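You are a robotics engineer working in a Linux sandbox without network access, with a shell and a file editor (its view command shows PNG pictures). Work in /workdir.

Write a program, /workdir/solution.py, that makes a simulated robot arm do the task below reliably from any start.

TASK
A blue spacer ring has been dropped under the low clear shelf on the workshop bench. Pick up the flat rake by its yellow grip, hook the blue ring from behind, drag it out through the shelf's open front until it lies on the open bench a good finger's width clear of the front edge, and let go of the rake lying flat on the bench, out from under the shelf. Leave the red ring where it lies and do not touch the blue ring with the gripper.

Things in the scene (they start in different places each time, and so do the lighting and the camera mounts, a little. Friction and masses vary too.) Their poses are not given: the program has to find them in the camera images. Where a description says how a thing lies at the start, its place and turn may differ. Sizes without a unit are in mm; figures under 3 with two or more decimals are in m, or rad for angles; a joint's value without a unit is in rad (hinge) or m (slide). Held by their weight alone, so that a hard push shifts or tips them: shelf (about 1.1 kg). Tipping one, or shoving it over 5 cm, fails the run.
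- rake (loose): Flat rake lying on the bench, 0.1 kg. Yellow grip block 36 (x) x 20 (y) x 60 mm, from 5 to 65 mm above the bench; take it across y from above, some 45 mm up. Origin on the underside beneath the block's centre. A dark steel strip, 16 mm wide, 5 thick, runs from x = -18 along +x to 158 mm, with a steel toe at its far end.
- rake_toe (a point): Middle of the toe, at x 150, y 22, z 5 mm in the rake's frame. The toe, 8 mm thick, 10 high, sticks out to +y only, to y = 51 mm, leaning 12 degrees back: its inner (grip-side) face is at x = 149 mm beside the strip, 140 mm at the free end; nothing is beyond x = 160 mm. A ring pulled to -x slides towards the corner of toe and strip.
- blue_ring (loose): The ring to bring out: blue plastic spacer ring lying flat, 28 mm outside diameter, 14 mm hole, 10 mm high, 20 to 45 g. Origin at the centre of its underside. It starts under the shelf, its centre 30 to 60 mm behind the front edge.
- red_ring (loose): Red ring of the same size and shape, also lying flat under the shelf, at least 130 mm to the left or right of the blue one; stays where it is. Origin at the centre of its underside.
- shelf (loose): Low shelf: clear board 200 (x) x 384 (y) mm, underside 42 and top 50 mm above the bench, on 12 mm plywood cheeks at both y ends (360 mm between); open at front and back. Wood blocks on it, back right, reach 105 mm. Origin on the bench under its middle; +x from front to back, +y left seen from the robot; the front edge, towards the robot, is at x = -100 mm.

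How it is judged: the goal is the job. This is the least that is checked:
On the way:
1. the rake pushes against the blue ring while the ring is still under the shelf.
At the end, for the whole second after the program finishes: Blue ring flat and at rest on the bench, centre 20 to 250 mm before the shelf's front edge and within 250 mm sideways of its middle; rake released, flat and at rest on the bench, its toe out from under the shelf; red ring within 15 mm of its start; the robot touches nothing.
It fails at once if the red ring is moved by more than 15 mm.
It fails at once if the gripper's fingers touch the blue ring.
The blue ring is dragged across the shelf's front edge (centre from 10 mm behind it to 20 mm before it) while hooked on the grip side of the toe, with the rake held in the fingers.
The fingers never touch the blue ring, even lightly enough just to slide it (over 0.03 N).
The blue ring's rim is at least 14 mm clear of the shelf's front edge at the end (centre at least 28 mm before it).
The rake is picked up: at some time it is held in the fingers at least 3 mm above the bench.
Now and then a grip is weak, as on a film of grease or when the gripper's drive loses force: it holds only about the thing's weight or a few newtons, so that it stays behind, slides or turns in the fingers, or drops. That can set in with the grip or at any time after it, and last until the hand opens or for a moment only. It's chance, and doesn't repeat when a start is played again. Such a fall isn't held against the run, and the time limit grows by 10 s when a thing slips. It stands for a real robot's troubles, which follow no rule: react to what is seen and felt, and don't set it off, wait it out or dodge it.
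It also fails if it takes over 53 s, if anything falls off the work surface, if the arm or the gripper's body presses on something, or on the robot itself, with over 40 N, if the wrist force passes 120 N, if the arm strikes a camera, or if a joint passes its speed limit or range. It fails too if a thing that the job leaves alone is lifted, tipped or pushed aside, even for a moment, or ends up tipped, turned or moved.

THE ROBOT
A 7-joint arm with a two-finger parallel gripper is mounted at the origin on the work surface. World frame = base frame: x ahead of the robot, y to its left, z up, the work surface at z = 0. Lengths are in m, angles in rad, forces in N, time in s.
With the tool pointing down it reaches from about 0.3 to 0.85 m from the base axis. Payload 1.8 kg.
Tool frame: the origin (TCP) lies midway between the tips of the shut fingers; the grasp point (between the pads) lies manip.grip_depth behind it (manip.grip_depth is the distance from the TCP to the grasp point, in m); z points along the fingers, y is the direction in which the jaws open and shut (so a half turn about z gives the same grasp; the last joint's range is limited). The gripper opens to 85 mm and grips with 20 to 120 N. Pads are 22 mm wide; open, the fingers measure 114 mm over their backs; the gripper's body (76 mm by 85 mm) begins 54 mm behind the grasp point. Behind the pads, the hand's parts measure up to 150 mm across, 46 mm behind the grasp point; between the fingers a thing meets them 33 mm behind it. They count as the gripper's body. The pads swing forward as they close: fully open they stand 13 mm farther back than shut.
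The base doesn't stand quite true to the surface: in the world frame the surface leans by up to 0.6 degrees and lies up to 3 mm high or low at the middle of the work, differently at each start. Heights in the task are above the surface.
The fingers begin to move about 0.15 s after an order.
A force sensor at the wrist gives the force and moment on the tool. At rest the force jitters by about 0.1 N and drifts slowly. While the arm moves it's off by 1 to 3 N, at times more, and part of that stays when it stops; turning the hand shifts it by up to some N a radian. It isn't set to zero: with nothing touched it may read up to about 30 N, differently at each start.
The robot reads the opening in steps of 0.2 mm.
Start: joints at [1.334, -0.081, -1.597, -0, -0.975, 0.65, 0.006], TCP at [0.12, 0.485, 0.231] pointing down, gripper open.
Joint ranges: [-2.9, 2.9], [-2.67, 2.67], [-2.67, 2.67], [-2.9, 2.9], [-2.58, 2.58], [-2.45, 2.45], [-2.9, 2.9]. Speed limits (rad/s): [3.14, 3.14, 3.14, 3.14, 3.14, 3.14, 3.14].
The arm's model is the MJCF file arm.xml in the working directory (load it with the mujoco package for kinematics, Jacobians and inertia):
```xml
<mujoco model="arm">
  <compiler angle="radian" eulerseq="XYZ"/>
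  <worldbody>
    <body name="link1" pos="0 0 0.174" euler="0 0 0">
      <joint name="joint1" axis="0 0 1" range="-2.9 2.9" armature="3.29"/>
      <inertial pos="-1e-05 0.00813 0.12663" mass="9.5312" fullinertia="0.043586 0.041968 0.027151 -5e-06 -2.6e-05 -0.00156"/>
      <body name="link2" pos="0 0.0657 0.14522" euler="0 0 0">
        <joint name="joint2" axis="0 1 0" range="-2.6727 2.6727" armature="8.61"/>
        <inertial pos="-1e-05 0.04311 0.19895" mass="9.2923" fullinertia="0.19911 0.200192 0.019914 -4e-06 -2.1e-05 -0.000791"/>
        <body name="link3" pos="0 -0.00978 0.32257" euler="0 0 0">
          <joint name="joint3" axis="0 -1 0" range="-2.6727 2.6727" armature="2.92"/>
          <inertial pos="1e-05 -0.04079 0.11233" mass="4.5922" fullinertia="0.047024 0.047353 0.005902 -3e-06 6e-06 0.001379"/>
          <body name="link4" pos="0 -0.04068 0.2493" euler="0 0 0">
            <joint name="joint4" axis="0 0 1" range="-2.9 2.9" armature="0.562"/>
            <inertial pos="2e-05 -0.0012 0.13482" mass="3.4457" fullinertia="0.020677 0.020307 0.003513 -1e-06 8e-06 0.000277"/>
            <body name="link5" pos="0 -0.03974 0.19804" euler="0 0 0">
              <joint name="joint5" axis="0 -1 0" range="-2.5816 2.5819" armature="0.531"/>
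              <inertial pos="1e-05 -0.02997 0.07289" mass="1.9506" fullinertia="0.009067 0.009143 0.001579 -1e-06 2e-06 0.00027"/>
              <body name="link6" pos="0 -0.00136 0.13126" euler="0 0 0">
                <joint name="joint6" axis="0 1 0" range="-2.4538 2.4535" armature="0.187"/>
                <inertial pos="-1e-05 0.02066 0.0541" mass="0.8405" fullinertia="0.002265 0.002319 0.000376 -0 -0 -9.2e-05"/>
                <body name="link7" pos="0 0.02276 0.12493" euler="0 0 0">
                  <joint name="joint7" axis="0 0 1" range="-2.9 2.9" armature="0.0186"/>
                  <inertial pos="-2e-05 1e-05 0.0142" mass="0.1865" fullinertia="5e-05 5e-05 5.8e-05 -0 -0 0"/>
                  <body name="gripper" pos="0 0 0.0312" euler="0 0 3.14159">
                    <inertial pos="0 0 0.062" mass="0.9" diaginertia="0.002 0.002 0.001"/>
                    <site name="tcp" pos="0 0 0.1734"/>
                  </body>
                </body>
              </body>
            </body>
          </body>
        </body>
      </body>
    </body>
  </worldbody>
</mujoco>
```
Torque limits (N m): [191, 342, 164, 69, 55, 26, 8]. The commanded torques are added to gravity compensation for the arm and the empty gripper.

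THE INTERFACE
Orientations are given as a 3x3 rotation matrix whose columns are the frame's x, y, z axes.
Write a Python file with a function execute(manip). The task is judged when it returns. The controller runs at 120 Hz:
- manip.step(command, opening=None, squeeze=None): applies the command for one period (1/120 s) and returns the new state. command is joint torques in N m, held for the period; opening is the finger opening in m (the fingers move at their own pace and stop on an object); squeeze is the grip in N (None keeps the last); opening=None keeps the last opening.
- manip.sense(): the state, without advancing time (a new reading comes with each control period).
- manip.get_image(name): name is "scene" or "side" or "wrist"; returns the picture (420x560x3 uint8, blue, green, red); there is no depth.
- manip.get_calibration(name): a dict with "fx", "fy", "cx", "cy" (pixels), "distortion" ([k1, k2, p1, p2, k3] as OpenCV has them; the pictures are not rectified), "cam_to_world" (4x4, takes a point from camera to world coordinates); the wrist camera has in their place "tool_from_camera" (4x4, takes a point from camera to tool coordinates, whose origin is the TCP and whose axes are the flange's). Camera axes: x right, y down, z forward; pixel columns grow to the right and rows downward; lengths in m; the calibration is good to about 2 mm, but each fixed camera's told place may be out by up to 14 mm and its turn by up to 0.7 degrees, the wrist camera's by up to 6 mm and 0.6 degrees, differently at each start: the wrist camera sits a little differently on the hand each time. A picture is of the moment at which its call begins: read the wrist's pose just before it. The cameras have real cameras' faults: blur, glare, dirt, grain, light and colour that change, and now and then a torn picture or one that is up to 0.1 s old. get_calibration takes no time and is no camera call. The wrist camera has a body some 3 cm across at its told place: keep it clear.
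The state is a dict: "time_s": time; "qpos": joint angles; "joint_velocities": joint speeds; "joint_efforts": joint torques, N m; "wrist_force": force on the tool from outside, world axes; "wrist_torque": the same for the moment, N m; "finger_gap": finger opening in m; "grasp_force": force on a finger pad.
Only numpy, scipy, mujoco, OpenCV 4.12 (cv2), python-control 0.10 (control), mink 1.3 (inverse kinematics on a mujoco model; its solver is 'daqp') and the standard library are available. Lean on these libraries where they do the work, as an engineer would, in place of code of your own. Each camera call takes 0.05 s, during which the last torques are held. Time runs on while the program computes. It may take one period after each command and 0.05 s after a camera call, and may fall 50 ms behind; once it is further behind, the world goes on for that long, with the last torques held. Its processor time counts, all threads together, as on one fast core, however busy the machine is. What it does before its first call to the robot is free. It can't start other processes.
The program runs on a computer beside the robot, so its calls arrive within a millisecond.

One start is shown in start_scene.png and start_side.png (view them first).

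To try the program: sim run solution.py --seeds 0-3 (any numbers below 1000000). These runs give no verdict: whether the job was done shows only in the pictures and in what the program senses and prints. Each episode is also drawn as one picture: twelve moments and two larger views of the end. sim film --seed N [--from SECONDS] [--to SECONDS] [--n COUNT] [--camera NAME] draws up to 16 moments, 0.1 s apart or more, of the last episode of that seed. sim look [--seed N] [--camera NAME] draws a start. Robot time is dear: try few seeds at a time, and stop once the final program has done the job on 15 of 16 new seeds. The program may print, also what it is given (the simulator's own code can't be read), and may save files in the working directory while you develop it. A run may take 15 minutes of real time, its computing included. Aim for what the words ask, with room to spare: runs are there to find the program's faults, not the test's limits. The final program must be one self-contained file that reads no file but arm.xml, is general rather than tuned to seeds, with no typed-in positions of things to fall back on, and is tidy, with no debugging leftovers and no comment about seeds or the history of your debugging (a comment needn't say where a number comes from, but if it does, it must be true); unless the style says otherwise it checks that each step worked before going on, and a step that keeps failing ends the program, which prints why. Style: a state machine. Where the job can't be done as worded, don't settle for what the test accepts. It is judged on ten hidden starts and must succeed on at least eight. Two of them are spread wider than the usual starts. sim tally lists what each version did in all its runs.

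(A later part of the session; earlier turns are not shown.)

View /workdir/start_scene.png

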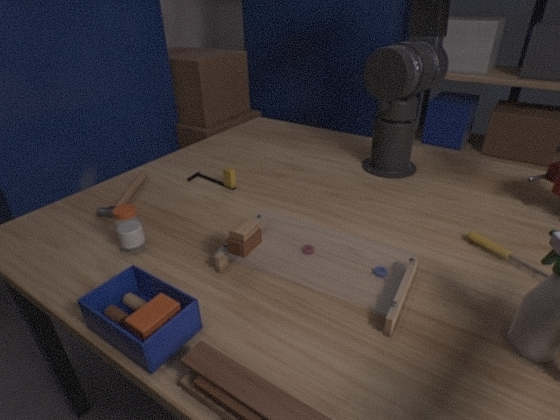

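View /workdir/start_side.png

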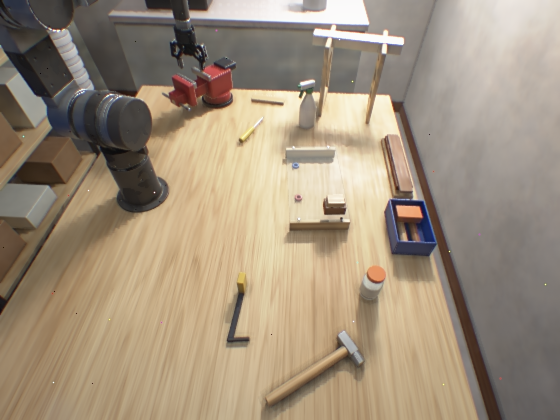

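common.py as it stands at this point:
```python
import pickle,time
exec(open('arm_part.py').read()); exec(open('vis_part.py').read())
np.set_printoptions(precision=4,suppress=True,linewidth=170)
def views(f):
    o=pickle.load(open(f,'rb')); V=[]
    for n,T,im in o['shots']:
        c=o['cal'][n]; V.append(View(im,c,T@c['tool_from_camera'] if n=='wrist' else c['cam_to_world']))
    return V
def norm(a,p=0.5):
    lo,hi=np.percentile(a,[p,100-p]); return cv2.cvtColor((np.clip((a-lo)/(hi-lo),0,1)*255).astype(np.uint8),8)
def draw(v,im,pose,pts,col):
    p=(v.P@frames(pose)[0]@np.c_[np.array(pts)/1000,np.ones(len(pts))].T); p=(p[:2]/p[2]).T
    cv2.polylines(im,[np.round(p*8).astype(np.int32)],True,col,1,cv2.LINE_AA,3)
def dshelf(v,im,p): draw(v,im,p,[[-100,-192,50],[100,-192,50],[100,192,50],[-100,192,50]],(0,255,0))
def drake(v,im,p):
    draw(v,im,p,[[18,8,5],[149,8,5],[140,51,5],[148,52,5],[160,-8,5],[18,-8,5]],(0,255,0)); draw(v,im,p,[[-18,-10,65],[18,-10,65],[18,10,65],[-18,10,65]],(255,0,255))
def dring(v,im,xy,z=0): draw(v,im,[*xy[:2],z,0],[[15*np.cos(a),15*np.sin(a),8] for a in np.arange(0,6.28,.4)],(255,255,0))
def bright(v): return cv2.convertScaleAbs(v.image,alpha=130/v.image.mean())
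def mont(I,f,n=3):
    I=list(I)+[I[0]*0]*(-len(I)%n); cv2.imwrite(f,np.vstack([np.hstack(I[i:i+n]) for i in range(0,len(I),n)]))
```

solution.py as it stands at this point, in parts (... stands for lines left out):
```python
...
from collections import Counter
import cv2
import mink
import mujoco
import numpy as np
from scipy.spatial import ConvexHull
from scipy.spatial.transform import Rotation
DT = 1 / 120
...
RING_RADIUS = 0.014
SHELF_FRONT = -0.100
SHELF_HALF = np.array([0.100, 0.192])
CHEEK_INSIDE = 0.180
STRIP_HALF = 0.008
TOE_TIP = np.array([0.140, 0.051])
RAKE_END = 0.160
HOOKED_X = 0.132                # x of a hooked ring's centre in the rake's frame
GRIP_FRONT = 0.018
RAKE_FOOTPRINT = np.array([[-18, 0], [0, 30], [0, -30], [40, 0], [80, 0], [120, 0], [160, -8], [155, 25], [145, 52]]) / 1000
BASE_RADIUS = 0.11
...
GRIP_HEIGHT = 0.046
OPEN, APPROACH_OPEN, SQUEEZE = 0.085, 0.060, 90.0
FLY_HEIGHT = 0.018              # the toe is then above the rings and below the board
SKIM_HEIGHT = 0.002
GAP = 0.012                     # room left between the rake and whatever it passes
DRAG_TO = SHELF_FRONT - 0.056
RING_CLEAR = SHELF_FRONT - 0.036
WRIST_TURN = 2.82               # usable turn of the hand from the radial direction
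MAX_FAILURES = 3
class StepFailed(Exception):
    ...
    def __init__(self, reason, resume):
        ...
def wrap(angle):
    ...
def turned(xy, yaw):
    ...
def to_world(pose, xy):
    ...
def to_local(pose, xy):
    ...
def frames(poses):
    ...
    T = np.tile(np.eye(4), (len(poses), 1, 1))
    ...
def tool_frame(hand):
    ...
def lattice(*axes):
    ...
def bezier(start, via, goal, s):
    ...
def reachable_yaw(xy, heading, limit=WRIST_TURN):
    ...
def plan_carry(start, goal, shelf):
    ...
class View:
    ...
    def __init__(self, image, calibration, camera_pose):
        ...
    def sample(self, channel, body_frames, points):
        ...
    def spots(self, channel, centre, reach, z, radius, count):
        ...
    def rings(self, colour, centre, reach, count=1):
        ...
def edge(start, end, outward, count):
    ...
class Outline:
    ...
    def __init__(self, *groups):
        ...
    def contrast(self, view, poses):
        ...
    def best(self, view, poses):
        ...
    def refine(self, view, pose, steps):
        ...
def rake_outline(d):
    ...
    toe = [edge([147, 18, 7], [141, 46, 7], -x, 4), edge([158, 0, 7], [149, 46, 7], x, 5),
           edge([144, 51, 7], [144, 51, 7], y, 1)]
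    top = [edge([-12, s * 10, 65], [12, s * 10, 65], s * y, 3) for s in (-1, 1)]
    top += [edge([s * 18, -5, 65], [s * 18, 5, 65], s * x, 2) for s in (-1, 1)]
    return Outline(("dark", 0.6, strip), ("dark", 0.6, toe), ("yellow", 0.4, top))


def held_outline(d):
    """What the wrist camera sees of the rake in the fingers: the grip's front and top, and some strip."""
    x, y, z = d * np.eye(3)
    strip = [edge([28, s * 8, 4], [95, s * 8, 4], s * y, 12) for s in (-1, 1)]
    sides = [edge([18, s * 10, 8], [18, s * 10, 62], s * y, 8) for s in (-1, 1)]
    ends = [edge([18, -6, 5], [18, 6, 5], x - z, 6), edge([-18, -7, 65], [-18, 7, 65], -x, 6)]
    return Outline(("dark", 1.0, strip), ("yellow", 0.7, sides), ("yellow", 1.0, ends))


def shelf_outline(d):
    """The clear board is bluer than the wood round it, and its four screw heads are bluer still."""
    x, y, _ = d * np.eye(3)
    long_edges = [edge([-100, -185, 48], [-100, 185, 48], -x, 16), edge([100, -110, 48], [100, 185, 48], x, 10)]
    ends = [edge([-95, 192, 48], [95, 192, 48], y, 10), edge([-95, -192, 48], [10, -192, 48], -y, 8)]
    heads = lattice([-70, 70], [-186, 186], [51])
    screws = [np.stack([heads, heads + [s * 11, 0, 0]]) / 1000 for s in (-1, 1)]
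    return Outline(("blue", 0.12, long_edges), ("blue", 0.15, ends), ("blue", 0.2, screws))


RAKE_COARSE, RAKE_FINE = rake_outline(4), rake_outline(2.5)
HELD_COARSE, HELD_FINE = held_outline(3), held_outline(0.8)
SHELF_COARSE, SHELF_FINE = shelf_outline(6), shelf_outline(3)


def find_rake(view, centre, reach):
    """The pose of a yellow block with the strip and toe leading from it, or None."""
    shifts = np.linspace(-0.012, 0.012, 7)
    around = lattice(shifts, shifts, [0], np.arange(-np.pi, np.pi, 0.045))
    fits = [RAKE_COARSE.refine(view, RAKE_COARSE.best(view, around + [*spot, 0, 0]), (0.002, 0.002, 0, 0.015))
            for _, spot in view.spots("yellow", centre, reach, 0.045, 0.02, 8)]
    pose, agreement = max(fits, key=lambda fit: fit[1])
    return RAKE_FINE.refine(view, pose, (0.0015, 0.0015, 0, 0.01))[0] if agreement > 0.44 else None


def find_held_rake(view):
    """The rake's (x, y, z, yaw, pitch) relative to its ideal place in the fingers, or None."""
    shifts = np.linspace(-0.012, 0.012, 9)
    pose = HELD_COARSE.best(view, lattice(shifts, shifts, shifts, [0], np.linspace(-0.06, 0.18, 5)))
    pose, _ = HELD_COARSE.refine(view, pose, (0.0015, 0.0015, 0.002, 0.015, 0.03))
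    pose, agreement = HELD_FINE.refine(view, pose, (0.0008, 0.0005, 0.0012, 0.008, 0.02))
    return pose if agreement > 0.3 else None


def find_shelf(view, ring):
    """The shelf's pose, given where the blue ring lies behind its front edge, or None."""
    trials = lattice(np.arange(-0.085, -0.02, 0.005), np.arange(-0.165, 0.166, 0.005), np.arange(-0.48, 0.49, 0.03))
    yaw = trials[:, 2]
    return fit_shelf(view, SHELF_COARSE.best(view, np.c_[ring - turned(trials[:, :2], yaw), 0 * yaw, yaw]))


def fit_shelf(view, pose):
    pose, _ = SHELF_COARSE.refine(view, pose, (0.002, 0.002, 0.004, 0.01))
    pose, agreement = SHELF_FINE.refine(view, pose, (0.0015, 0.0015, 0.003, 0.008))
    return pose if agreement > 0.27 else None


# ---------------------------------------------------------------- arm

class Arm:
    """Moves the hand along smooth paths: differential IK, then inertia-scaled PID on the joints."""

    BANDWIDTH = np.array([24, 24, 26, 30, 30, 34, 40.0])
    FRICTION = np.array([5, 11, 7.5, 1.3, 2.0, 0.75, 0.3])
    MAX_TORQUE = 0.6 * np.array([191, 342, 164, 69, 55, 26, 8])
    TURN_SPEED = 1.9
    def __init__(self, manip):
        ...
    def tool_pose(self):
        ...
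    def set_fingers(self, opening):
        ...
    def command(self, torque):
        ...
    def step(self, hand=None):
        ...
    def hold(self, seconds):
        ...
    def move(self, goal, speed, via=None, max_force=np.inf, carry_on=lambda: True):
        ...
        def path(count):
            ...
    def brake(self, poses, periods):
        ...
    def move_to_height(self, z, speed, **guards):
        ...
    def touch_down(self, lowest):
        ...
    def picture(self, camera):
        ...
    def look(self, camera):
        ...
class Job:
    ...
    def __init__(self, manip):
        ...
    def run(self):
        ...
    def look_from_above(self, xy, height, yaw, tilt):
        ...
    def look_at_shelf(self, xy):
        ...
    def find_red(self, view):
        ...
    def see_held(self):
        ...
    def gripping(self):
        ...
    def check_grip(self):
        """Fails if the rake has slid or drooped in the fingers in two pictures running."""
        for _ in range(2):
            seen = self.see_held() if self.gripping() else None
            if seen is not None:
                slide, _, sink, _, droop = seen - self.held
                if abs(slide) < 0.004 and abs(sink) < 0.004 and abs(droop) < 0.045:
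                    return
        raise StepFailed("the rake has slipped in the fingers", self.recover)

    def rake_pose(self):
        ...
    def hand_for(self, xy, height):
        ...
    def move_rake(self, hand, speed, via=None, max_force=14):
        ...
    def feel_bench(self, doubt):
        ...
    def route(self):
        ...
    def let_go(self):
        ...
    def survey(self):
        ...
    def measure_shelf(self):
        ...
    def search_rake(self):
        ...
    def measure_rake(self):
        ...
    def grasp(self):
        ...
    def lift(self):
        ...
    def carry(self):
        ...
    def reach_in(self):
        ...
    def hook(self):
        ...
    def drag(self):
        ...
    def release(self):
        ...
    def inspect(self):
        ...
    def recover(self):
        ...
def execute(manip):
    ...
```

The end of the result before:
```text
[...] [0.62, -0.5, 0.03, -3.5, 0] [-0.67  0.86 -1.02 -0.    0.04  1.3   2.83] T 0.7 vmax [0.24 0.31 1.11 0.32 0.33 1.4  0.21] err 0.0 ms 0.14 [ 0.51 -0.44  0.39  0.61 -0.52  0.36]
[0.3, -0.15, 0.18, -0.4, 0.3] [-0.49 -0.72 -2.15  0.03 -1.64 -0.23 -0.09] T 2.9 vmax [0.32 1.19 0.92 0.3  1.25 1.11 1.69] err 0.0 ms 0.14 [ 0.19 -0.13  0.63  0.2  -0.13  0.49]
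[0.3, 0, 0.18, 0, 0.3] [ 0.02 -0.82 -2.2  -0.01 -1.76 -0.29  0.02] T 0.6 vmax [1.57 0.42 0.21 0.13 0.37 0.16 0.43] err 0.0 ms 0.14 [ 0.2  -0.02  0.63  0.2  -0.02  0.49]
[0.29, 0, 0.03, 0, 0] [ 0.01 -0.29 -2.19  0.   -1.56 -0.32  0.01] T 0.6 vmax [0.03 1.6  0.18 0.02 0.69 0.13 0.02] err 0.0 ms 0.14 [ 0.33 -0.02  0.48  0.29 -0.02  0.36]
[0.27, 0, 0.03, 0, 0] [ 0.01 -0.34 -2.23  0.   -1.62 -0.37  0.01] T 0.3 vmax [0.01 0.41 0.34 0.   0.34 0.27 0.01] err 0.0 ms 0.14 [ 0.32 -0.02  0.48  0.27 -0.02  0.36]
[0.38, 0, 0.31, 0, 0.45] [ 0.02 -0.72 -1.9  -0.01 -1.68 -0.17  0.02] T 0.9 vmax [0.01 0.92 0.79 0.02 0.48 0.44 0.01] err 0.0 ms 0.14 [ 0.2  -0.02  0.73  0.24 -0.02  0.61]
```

```bash
cd /workdir; sed -i 's/TURN_SPEED = 1.9/TURN_SPEED = 1.7/' solution.py; cat solution.py dbg_tail.py > dbg.py; sim run dbg.py --seeds 0-1
```

```text
seed 0: ran (21.38 s, 0.72 s of it while the program computed)
  peaks (forces smoothed over 0.04 s; joint_speed as a share of its limit): {'wrist_N': 5.77, 'joint_speed': 0.6}
  printed:
    0.0 survey
    0.1 measure_shelf
    3.0 measure_rake
    5.3 grasp [ 0.715  -0.0092  0.0036 -0.1073] [-0.0475  0.1229] [-0.0465 -0.0329] [ 0.4108 -0.4716  0.      1.0653]
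        held None gap 19.1 F 88 floor 27.3
    7.6 s, grasp: the rake is not square in the fingers
    7.6 recover
    8.4 measure_rake
    9.2 grasp [ 0.715  -0.0092  0.0036 -0.1073] [-0.0475  0.1229] [-0.0465 -0.0329] [ 0.4116 -0.4723  0.      1.0709]
        held None gap 19.1 F 88 floor 27.3
    11.5 s, grasp: the rake is not square in the fingers
    11.5 recover
    12.3 measure_rake
    13.2 grasp [ 0.715  -0.0092  0.0036 -0.1073] [-0.0475  0.1229] [-0.0465 -0.0329] [ 0.4127 -0.4728  0.      1.079 ]
        held None gap 19.1 F 89 floor 27.3
    15.4 s, grasp: the rake is not square in the fingers
    15.4 recover
    16.2 measure_rake
    17.1 grasp [ 0.715  -0.0092  0.0036 -0.1073] [-0.0475  0.1229] [-0.0465 -0.0329] [ 0.4138 -0.4736  0.      1.0854]
        held None gap 19.1 F 89 floor 27.3
    19.3 s, grasp: the rake is not square in the fingers
    Giving up: the step 'grasp' keeps failing.
    data/r_13951431.pkl
seed 1: ran (29.24 s, 0.7 s of it while the program computed)
  peaks (forces smoothed over 0.04 s; joint_speed as a share of its limit): {'wrist_N': 7.11, 'joint_speed': 0.63}
  printed:
    0.0 survey
    0.1 measure_shelf
    3.1 measure_rake
    5.9 grasp [ 0.7106  0.0918 -0.0027  0.1112] [-0.0619 -0.0533] [-0.0587  0.1208] [ 0.3806 -0.4176  0.      1.2623]
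        held [ 0.3  4.3 -4.  -4.3 12.7] gap 19.1 F 88 floor 27.3
    8.1 lift
        held [ -4.3   4.3 -10.3 -11.2  -4.7] gap 19.1 F 87 floor 27.3
        held [ -4.8   4.2 -11.5 -11.  -17.5] gap 19.1 F 87 floor 27.3
    8.7 s, lift: the rake has slipped in the fingers
    8.7 recover
    10.8 measure_rake
    11.7 grasp [ 0.7106  0.0918 -0.0027  0.1112] [-0.0619 -0.0533] [-0.0587  0.1208] [ 0.3763 -0.4162  0.      1.2547]
        held [ 0.3  5.9 -4.  31.9  6.5] gap 19.1 F 87 floor 27.3
    13.9 lift
        held [ -5.    4.4 -10.1 -19.5   2.5] gap 19.1 F 87 floor 27.3
        held [ -5.    4.2 -10.8 -15.6  -5. ] gap 19.1 F 87 floor 27.3
    14.5 s, lift: the rake has slipped in the fingers
    14.5 recover
    16.5 measure_rake
    17.4 grasp [ 0.7106  0.0918 -0.0027  0.1112] [-0.0619 -0.0533] [-0.0587  0.1208] [ 0.3712 -0.4144  0.      1.2203]
        held [  0.3   4.3  -4.6 -10.7   1.3] gap 19.1 F 87 floor 27.3
    19.6 lift
        held [ -4.3   4.4 -10.9 -17.6 -21.3] gap 19.1 F 87 floor 27.3
        held [ -2.7   4.4  -4.6 -17.   60.1] gap 19.1 F 87 floor 27.3
    20.2 s, lift: the rake has slipped in the fingers
    20.2 recover
    22.2 measure_rake
    23.1 grasp [ 0.7106  0.0918 -0.0027  0.1112] [-0.0619 -0.0533] [-0.0587  0.1208] [ 0.3667 -0.4121  0.      1.1822]
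        held [ 0.4  4.4 -3.4 -9.9 18.8] gap 19.1 F 88 floor 27.3
    25.3 lift
        held [ -4.7   4.6  -9.6 -17.8   5. ] gap 19.1 F 87 floor 27.3
        held [ -4.6   4.3  -9.9 -12.8  -3.9] gap 19.1 F 87 floor 27.3
    25.9 s, lift: the rake has slipped in the fingers
    Giving up: the step 'lift' keeps failing.
    data/r_13959862.pkl
seed 0 drawn, picture: /workdir/pics/film_11_0.png
seed 1 drawn, picture: /workdir/pics/film_11_1.png
2 run
```

```bash
cd /workdir; cat > common.py <<'EOF'
import pickle,time,glob,sys
from solution import *
np.set_printoptions(precision=4,suppress=True,linewidth=190)
def load(f): return pickle.load(open(f,'rb'))
def view(s,held=False):
    cam,t,st,(im,c,T)=s
    if held: T=tool_frame([0,0,GRIP_HEIGHT-.0187,0,0])
    v=View(im,c,T@c['tool_from_camera'] if cam=='wrist' else c['cam_to_world'])
    v.image=cv2.undistort(im,np.array([[c["fx"], 0, c["cx"]], [0, c["fy"], c["cy"]], [0, 0, 1.0]]),c['distortion']); v.label='%s %.1f'%(st,t); return v
def norm(a,p=0.5):
    lo,hi=np.percentile(a,[p,100-p]); return cv2.cvtColor((np.clip((a-lo)/(hi-lo),0,1)*255).astype(np.uint8),8)
def draw(v,im,pose,pts,col):
    p=(v.P@frames(pose)[0]@np.c_[np.array(pts)/1000,np.ones(len(pts))].T); p=(p[:2]/p[2]).T
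    cv2.polylines(im,[np.round(p*8).astype(np.int32)],True,col,1,cv2.LINE_AA,3)
def dshelf(v,im,p): draw(v,im,p,[[-100,-192,50],[100,-192,50],[100,192,50],[-100,192,50]],(0,255,0))
def drake(v,im,p):
    draw(v,im,p,[[18,8,5],[149,8,5],[140,51,5],[148,52,5],[160,-8,5],[18,-8,5]],(0,255,0)); draw(v,im,p,[[-18,-10,65],[18,-10,65],[18,10,65],[-18,10,65]],(255,0,255));draw(v,im,p,[[18,-10,5],[18,-10,65],[18,10,65],[18,10,5]],(255,0,255))
def dring(v,im,xy,z=0): draw(v,im,[*xy[:2],z,0],[[15*np.cos(a),15*np.sin(a),8] for a in np.arange(0,6.28,.4)],(255,255,0))
def bright(v):
    im=cv2.convertScaleAbs(v.image,alpha=max(1,100/v.image.mean())); cv2.putText(im,v.label,(5,18),0,.6,(255,255,255),2); return im
def mont(I,f,n=3):
    I=list(I)+[I[0]*0]*(-len(I)%n); cv2.imwrite(f,np.vstack([np.hstack(I[i:i+n]) for i in range(0,len(I),n)]))
EOF
python - <<'EOF'
from common import *
a=load('data/r_13951431.pkl')['shots']; b=load('data/r_13959862.pkl')['shots']
I=[]
for s in (a[5],b[5],b[6]):
    v=view(s,True); im=bright(v); p=find_held_rake(v); drake(v,im,p if p is not None else np.zeros(5)); I+=[im,norm(v.channels['yellow']),norm(v.channels['dark'])]
mont(I,'m1.png')
EOF
```

View /workdir/m1.png

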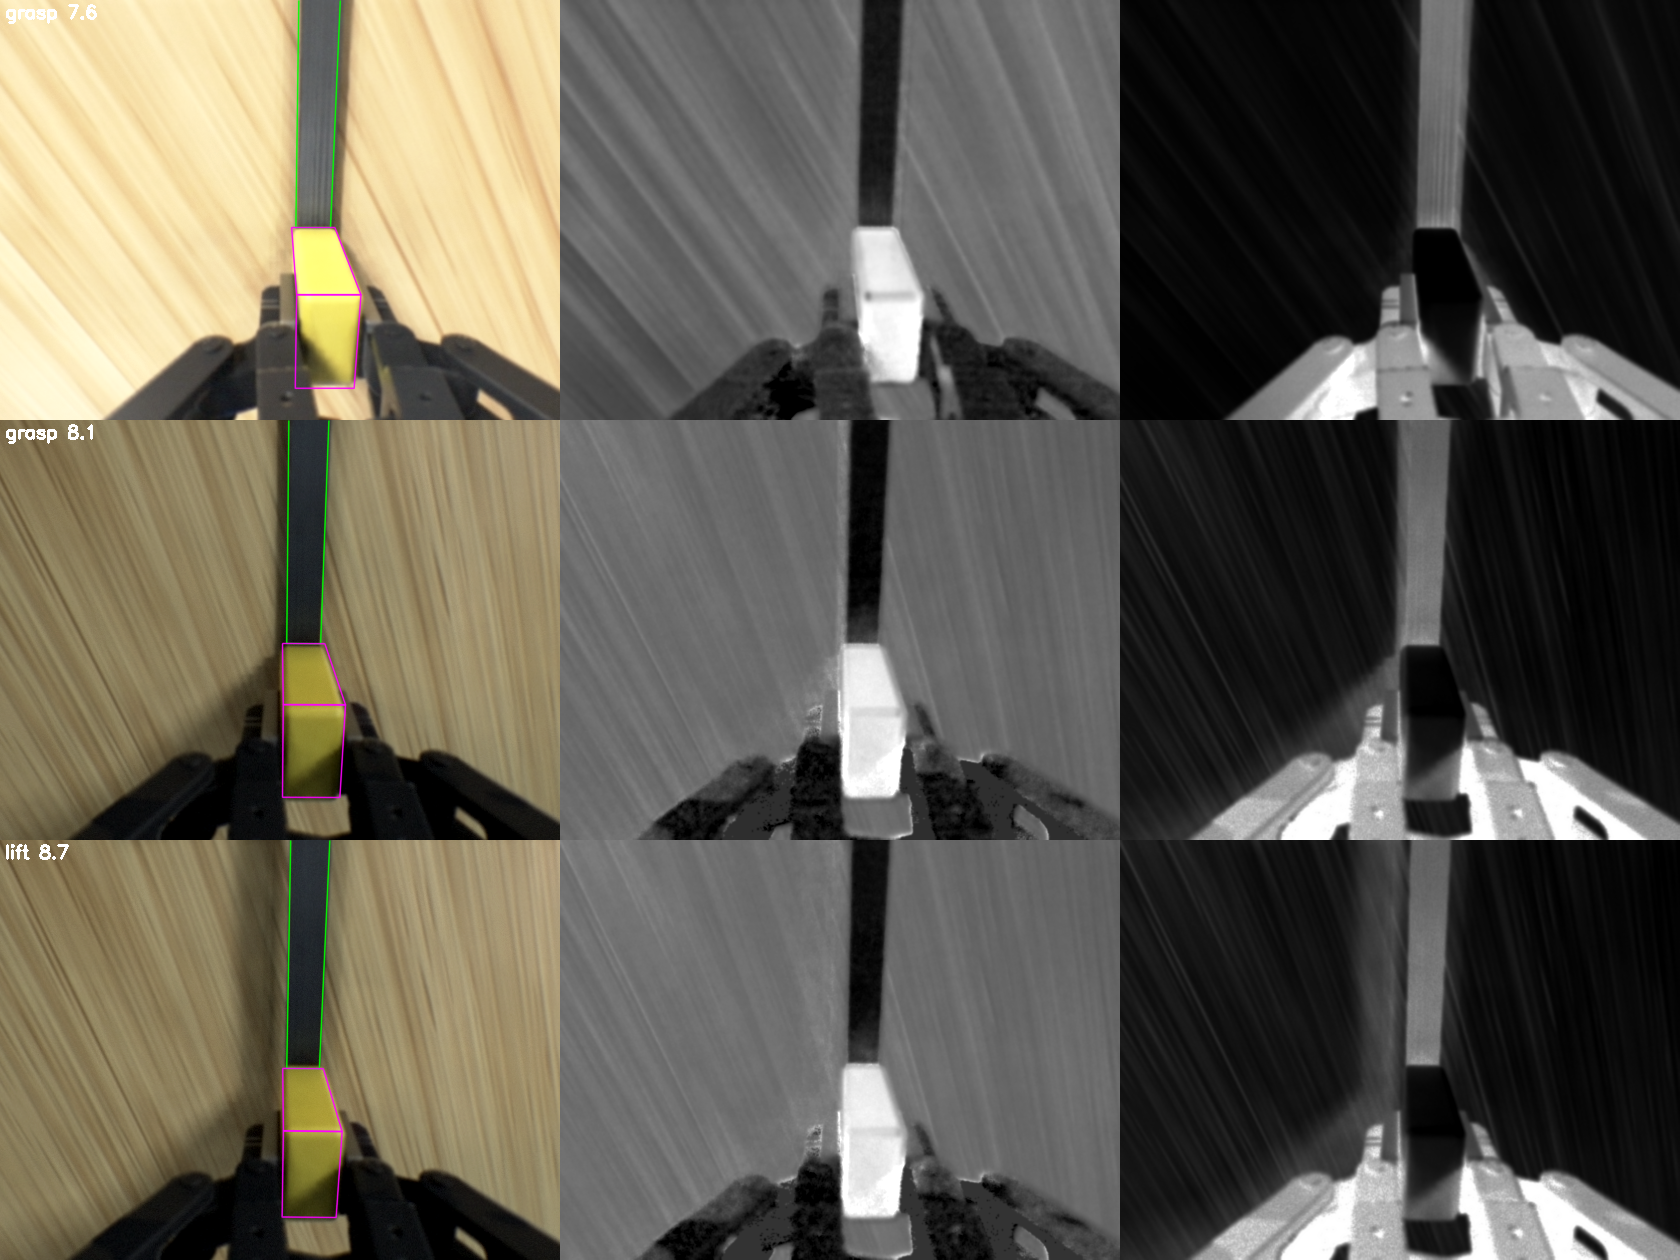

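```bash
cd /workdir; python - <<'EOF'
s=open('solution.py').read()
a=s.index('def held_outline'); b=s.index('def shelf_outline')
s=s[:a]+'''def held_outline(d):
    """What the wrist camera sees of the rake in the fingers: some strip, and the grip's two ends."""
    x, y, _ = d * np.eye(3)
    strip = [edge([28, s * 8, 5], [95, s * 8, 5], s * y, 16) for s in (-1, 1)]
    ends = [edge([18, -6, 5], [18, 6, 5], x, 12), edge([-18, -5, 65], [-18, 5, 65], -x, 12)]
    return Outline(("blue", 0.8, strip), ("yellow", 1.0, ends))


'''+s[b:]
a=s.index('def find_held_rake'); b=s.index('def find_shelf')
s=s[:a]+'''def find_held_rake(view):
    """The rake's pose relative to its ideal place in the fingers, or None.

    A droop of the toe shows as a shift back and down, of about 1 mm each for a degree.
    """
    shifts = np.linspace(-0.014, 0.014, 15)
    pose = HELD_COARSE.best(view, lattice(shifts, shifts, shifts, [0]))
    pose, agreement = HELD_COARSE.refine(view, pose, (0.001, 0.001, 0.001, 0.01))
    return HELD_FINE.refine(view, pose, (0.001, 0.001, 0.001, 0.008))[0] if agreement > 0.3 else None


'''+s[b:]
s=s.replace("held_outline(3), held_outline(0.8)","held_outline(2), held_outline(0.8)")
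s=s.replace('''            if seen is not None:
                slide, _, sink, _, droop = seen - self.held
                if abs(slide) < 0.004 and abs(sink) < 0.004 and abs(droop) < 0.045:
                    return
''','''            if seen is not None and np.linalg.norm((seen - self.held)[:3]) < 0.0035:
                return
''')
open('solution.py','w').write(s)
EOF
python - <<'EOF'
from common import *
for f in ('data/r_13951431.pkl','data/r_13959862.pkl'):
  for s in load(f)['shots']:
    if s[2] in('grasp','lift'):
        v=view(s,True); t=time.time();p=find_held_rake(v); print(v.label,(p*1e3).round(1),HELD_COARSE.contrast(v,p).T,'%.3f'%(time.time()-t))
EOF
```

```text
grasp 7.6 [-0.8 -1.5 -3.9  0.2] [[0.4208 0.4288]] 0.035
grasp 11.5 [-0.7 -1.6 -4.   3.6] [[0.4211 0.4378]] 0.010
grasp 15.4 [-0.8 -1.5 -3.9  2.8] [[0.4226 0.4331]] 0.010
grasp 19.3 [-0.7 -1.5 -4.   4.9] [[0.4168 0.4419]] 0.010
grasp 8.1 [  0.5   5.5  -4.5 -19.9] [[0.5497 0.581 ]] 0.011
lift 8.7 [  0.6   4.6  -4.4 -13.5] [[0.5131 0.6212]] 0.010
lift 8.7 [  0.5   4.6  -4.6 -12.8] [[0.514  0.5983]] 0.010
grasp 13.9 [  0.1   5.1  -4.5 -18.3] [[0.5618 0.6241]] 0.010
lift 14.5 [  0.1   4.6  -4.6 -18.5] [[0.5149 0.6   ]] 0.010
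lift 14.5 [ -0.1   4.3  -5.1 -13. ] [[0.5174 0.6187]] 0.010
grasp 19.6 [  0.6   4.9  -4.4 -16.8] [[0.5741 0.6405]] 0.010
lift 20.2 [  0.6   4.4  -4.4 -14.2] [[0.5149 0.6052]] 0.010
lift 20.2 [  0.5   4.6  -4.5 -16.5] [[0.5222 0.6079]] 0.009
grasp 25.3 [  0.2   5.3  -4.4 -18.5] [[0.5747 0.6196]] 0.010
lift 25.9 [  0.1   4.4  -4.6 -12.6] [[0.53   0.6282]] 0.010
lift 25.9 [  0.    4.6  -4.9 -14. ] [[0.5269 0.6001]] 0.010
```

```bash
cd /workdir; sed -i 's/0.008))\[0\] if agreement > 0.3 else/0.008))[0] if agreement > 0.22 else/' solution.py; cat solution.py dbg_tail.py > dbg.py; sim run dbg.py --seeds 0,1,4,6
```

```text
seed 0: ran (23.17 s, 0.52 s of it while the program computed)
  peaks (forces smoothed over 0.04 s; joint_speed as a share of its limit): {'wrist_N': 11.74, 'joint_speed': 0.6}
  printed:
    0.0 survey
    0.1 measure_shelf
    3.0 measure_rake
    5.3 grasp [ 0.715  -0.0092  0.0031 -0.1085] [-0.0476  0.1228] [-0.0463 -0.0349] [ 0.4108 -0.4716  0.      1.0653]
        held [-0.8 -1.5 -3.9  0.2] gap 19.1 F 88 floor 27.3
    7.6 lift
        held [-0.8 -1.6 -3.9  1.6] gap 19.1 F 88 floor 27.3
    8.1 carry
        held [-0.4 -1.3 -3.   0.6] gap 19.1 F 88 floor 27.3
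        held [-0.1 -0.9 -2.4 -1.5] gap 19.1 F 88 floor 30.4
    12.6 reach_in
        held [-0.4 -1.1 -3.   0.2] gap 19.1 F 88 floor 30.4
    14.9 hook
        held [-0.4 -1.6 -3.1  4.3] gap 19.1 F 88 floor 30.2
    16.3 drag
        held [-0.2 -1.4 -2.9  2.7] gap 19.1 F 88 floor 30.2
    18.9 release
    20.5 inspect
    Done: the blue ring's centre is 56 mm and the toe 21 mm before the shelf's front edge; the red ring is 3 mm from its start.
    data/r_14038498.pkl
seed 1: ran (23.62 s, 0.51 s of it while the program computed)
  peaks (forces smoothed over 0.04 s; joint_speed as a share of its limit): {'wrist_N': 11.74, 'joint_speed': 0.63}
  printed:
    0.0 survey
    0.1 measure_shelf
    3.1 measure_rake
    5.9 grasp [ 0.7107  0.092  -0.0034  0.1105] [-0.062  -0.0535] [-0.0588  0.1208] [ 0.3806 -0.4176  0.      1.2623]
        held [  0.5   5.5  -4.5 -19.9] gap 19.1 F 88 floor 27.3
    8.1 lift
        held [  0.6   4.6  -4.4 -13.5] gap 19.1 F 87 floor 27.3
    8.7 carry
        held [  0.9   4.9  -2.4 -19.7] gap 19.1 F 87 floor 27.3
        held [  0.9   5.   -2.4 -20.3] gap 19.1 F 87 floor 27.0
    13.4 reach_in
        held [  0.9   5.5  -2.3 -29.2] gap 19.1 F 87 floor 27.0
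    15.7 hook
        held [  0.9   4.7  -2.4 -13.9] gap 19.1 F 87 floor 26.0
    17.1 drag
        held [  0.9   4.8  -2.1 -14.5] gap 19.1 F 87 floor 26.0
    19.4 release
    21.0 inspect
    Done: the blue ring's centre is 55 mm and the toe 25 mm before the shelf's front edge; the red ring is 2 mm from its start.
    data/r_14039044.pkl
seed 4: ran (50.92 s, 1.05 s of it while the program computed)
  peaks (forces smoothed over 0.04 s; joint_speed as a share of its limit): {'wrist_N': 10.02, 'joint_speed': 0.48}
  printed:
    0.0 survey
    0.1 measure_shelf
    2.6 measure_rake
    5.6 grasp [ 0.693   0.1697 -0.0009 -0.0972] [-0.0656  0.1366] [-0.0529 -0.0535] [ 0.585  -0.4067  0.      2.6084]
        held [  3.    3.3   2.6 -13.7] gap 19.1 F 89 floor 27.3
    7.8 lift
        held [ 4.1 -0.2  5.4 26.8] gap 19.1 F 88 floor 27.3
        held [-1.  -0.1 -9.  14. ] gap 19.1 F 88 floor 27.3
    8.5 s, lift: the rake has slipped in the fingers
    8.5 recover
    10.4 measure_rake
    11.3 grasp [ 0.693   0.1697 -0.0009 -0.0972] [-0.0656  0.1366] [-0.0529 -0.0535] [ 0.5834 -0.4077  0.      2.8779]
        held [ 0.3  1.5 -0.1 -1.5] gap 19.5 F 42 floor 27.3
    13.5 lift
        held [-2.8 -1.  -8.4 21.5] gap 19.7 F 25 floor 27.3
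        held [-2.8 -0.8 -8.3 17.8] gap 19.7 F 25 floor 27.3
    14.1 s, lift: the rake has slipped in the fingers
    14.1 recover
    16.2 measure_rake
    17.1 grasp [ 0.693   0.1697 -0.0009 -0.0972] [-0.0656  0.1366] [-0.0529 -0.0535] [ 0.5831 -0.4092  0.      2.8947]
        held [-2.9 -0.1 -8.4  7.1] gap 19.1 F 88 floor 27.3
    19.4 lift
        held [-2.8 -0.6 -8.3  8.2] gap 19.1 F 88 floor 27.3
    19.9 carry
        held [  0.1   2.3  -0.2 -13.2] gap 19.1 F 88 floor 27.3
        held [ 0.4  1.7  0.4 -3.7] gap 19.1 F 88 floor 27.3
    25.4 s, carry: the rake has slipped in the fingers
    25.4 recover
    27.4 measure_rake
    28.3 grasp [ 0.693   0.1697 -0.0009 -0.0972] [-0.0656  0.1366] [-0.0529 -0.0535] [ 0.4195  0.256   0.     -0.1317]
        held [-3.6 -0.6 -9.2 17.1] gap 19.1 F 89 floor 27.3
    30.5 lift
        held [-3.8 -0.5 -9.5 21.9] gap 19.1 F 88 floor 27.3
    31.1 carry
        held [-3.8 -0.6 -9.6 22.1] gap 19.1 F 88 floor 27.3
        held [-3.9 -0.2 -9.8 16.5] gap 19.1 F 88 floor 27.8
    33.2 reach_in
        held [ -0.5   2.8  -0.9 -14.5] gap 19.1 F 88 floor 27.8
        held [-0.6  2.2 -1.1 -5.7] gap 19.1 F 88 floor 27.8
    34.7 s, reach_in: the rake has slipped in the fingers
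    34.7 recover
    36.7 inspect
    37.9 s, inspect: the ring or the toe is not yet clear of the shelf
    37.9 measure_rake
    38.8 grasp [ 0.6942  0.1709 -0.0022 -0.0943] [-0.0658  0.1347] [-0.0541 -0.0546] [ 0.5247  0.2463  0.     -0.1022]
        held [ -1.5   2.1  -1.9 -10. ] gap 19.1 F 88 floor 27.3
    41.1 lift
        held [-2.3  2.2 -2.9 -9. ] gap 19.1 F 88 floor 27.3
    41.6 reach_in
        held [ -2.4   2.7  -3.1 -17.1] gap 19.1 F 88 floor 27.3
    43.0 hook
        held [-1.1  1.4 -1.  10.3] gap 19.1 F 88 floor 27.5
    44.4 drag
        held [-2.   1.1 -3.2  3. ] gap 19.1 F 88 floor 27.5
    46.6 release
    48.3 inspect
    Done: the blue ring's centre is 58 mm and the toe 22 mm before the shelf's front edge; the red ring is 2 mm from its start.
    data/r_14063487.pkl
seed 6: ran (37.93 s, 0.74 s of it while the program computed)
  peaks (forces smoothed over 0.04 s; joint_speed as a share of its limit): {'wrist_N': 14.54, 'joint_speed': 0.57}
  printed:
    0.0 survey
    0.1 measure_shelf
    3.0 measure_rake
    6.3 grasp [ 0.6946  0.0507  0.0055 -0.023 ] [-0.0407 -0.0437] [-0.061   0.1296] [ 0.5284 -0.4418  0.      2.226 ]
        held [ 2.6 -0.9  1.1 63.1] gap 19.5 F 86 floor 27.3
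    8.6 lift
        held [ 3.  -0.2  2.  58.1] gap 19.5 F 86 floor 27.3
    9.1 carry
        held [-3.1 -1.9 -9.1  8.2] gap 18.9 F 91 floor 27.3
        held [-2.8 -1.5 -8.5  5.2] gap 18.9 F 91 floor 27.3
    13.8 s, carry: the rake has slipped in the fingers
    13.8 recover
    14.7 measure_rake
    15.6 grasp [ 0.6946  0.0507  0.0055 -0.023 ] [-0.0407 -0.0437] [-0.061   0.1296] [ 0.4067 -0.063   0.     -0.0148]
        held [-2.9 -1.9  1.  14.5] gap 19.3 F 58 floor 27.3
    17.8 lift
        held [-1.9 -1.2  2.1  4.6] gap 19.5 F 38 floor 27.3
    18.4 carry
        held [-7.  -0.6 -3.  -7.2] gap 19.5 F 38 floor 27.3
        held [-6.2 -1.9 -2.8 10. ] gap 19.5 F 38 floor 27.3
    19.2 s, carry: the rake has slipped in the fingers
    19.2 recover
    21.2 measure_rake
    22.1 grasp [ 0.6946  0.0507  0.0055 -0.023 ] [-0.0407 -0.0437] [-0.061   0.1296] [ 0.4093 -0.063   0.     -0.0209]
        held [-2.3 -0.3  1.4 -6.1] gap 19.1 F 88 floor 27.3
    24.3 lift
        held [-2.1 -1.2  1.5 12. ] gap 19.1 F 88 floor 27.3
    24.8 carry
        held [-1.9 -1.   2.  10.2] gap 19.1 F 88 floor 27.3
        held [-2.3 -1.2  1.4 11.8] gap 19.1 F 88 floor 27.6
    27.0 reach_in
        held [-1.5 -1.4  2.1 17.5] gap 19.1 F 88 floor 27.6
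    29.6 hook
        held [-2.1 -1.5  1.5 15.5] gap 19.1 F 88 floor 26.5
    31.0 drag
        held [-2.1 -1.4  1.5 11.2] gap 19.1 F 88 floor 26.5
    33.7 release
    35.3 inspect
    Done: the blue ring's centre is 54 mm and the toe 19 mm before the shelf's front edge; the red ring is 2 mm from its start.
    data/r_14053113.pkl
seed 0 drawn, picture: /workdir/pics/film_15_0.png
seed 1 drawn, picture: /workdir/pics/film_15_1.png
seed 4 drawn, picture: /workdir/pics/film_15_4.png
seed 6 drawn, picture: /workdir/pics/film_15_6.png
4 run
```

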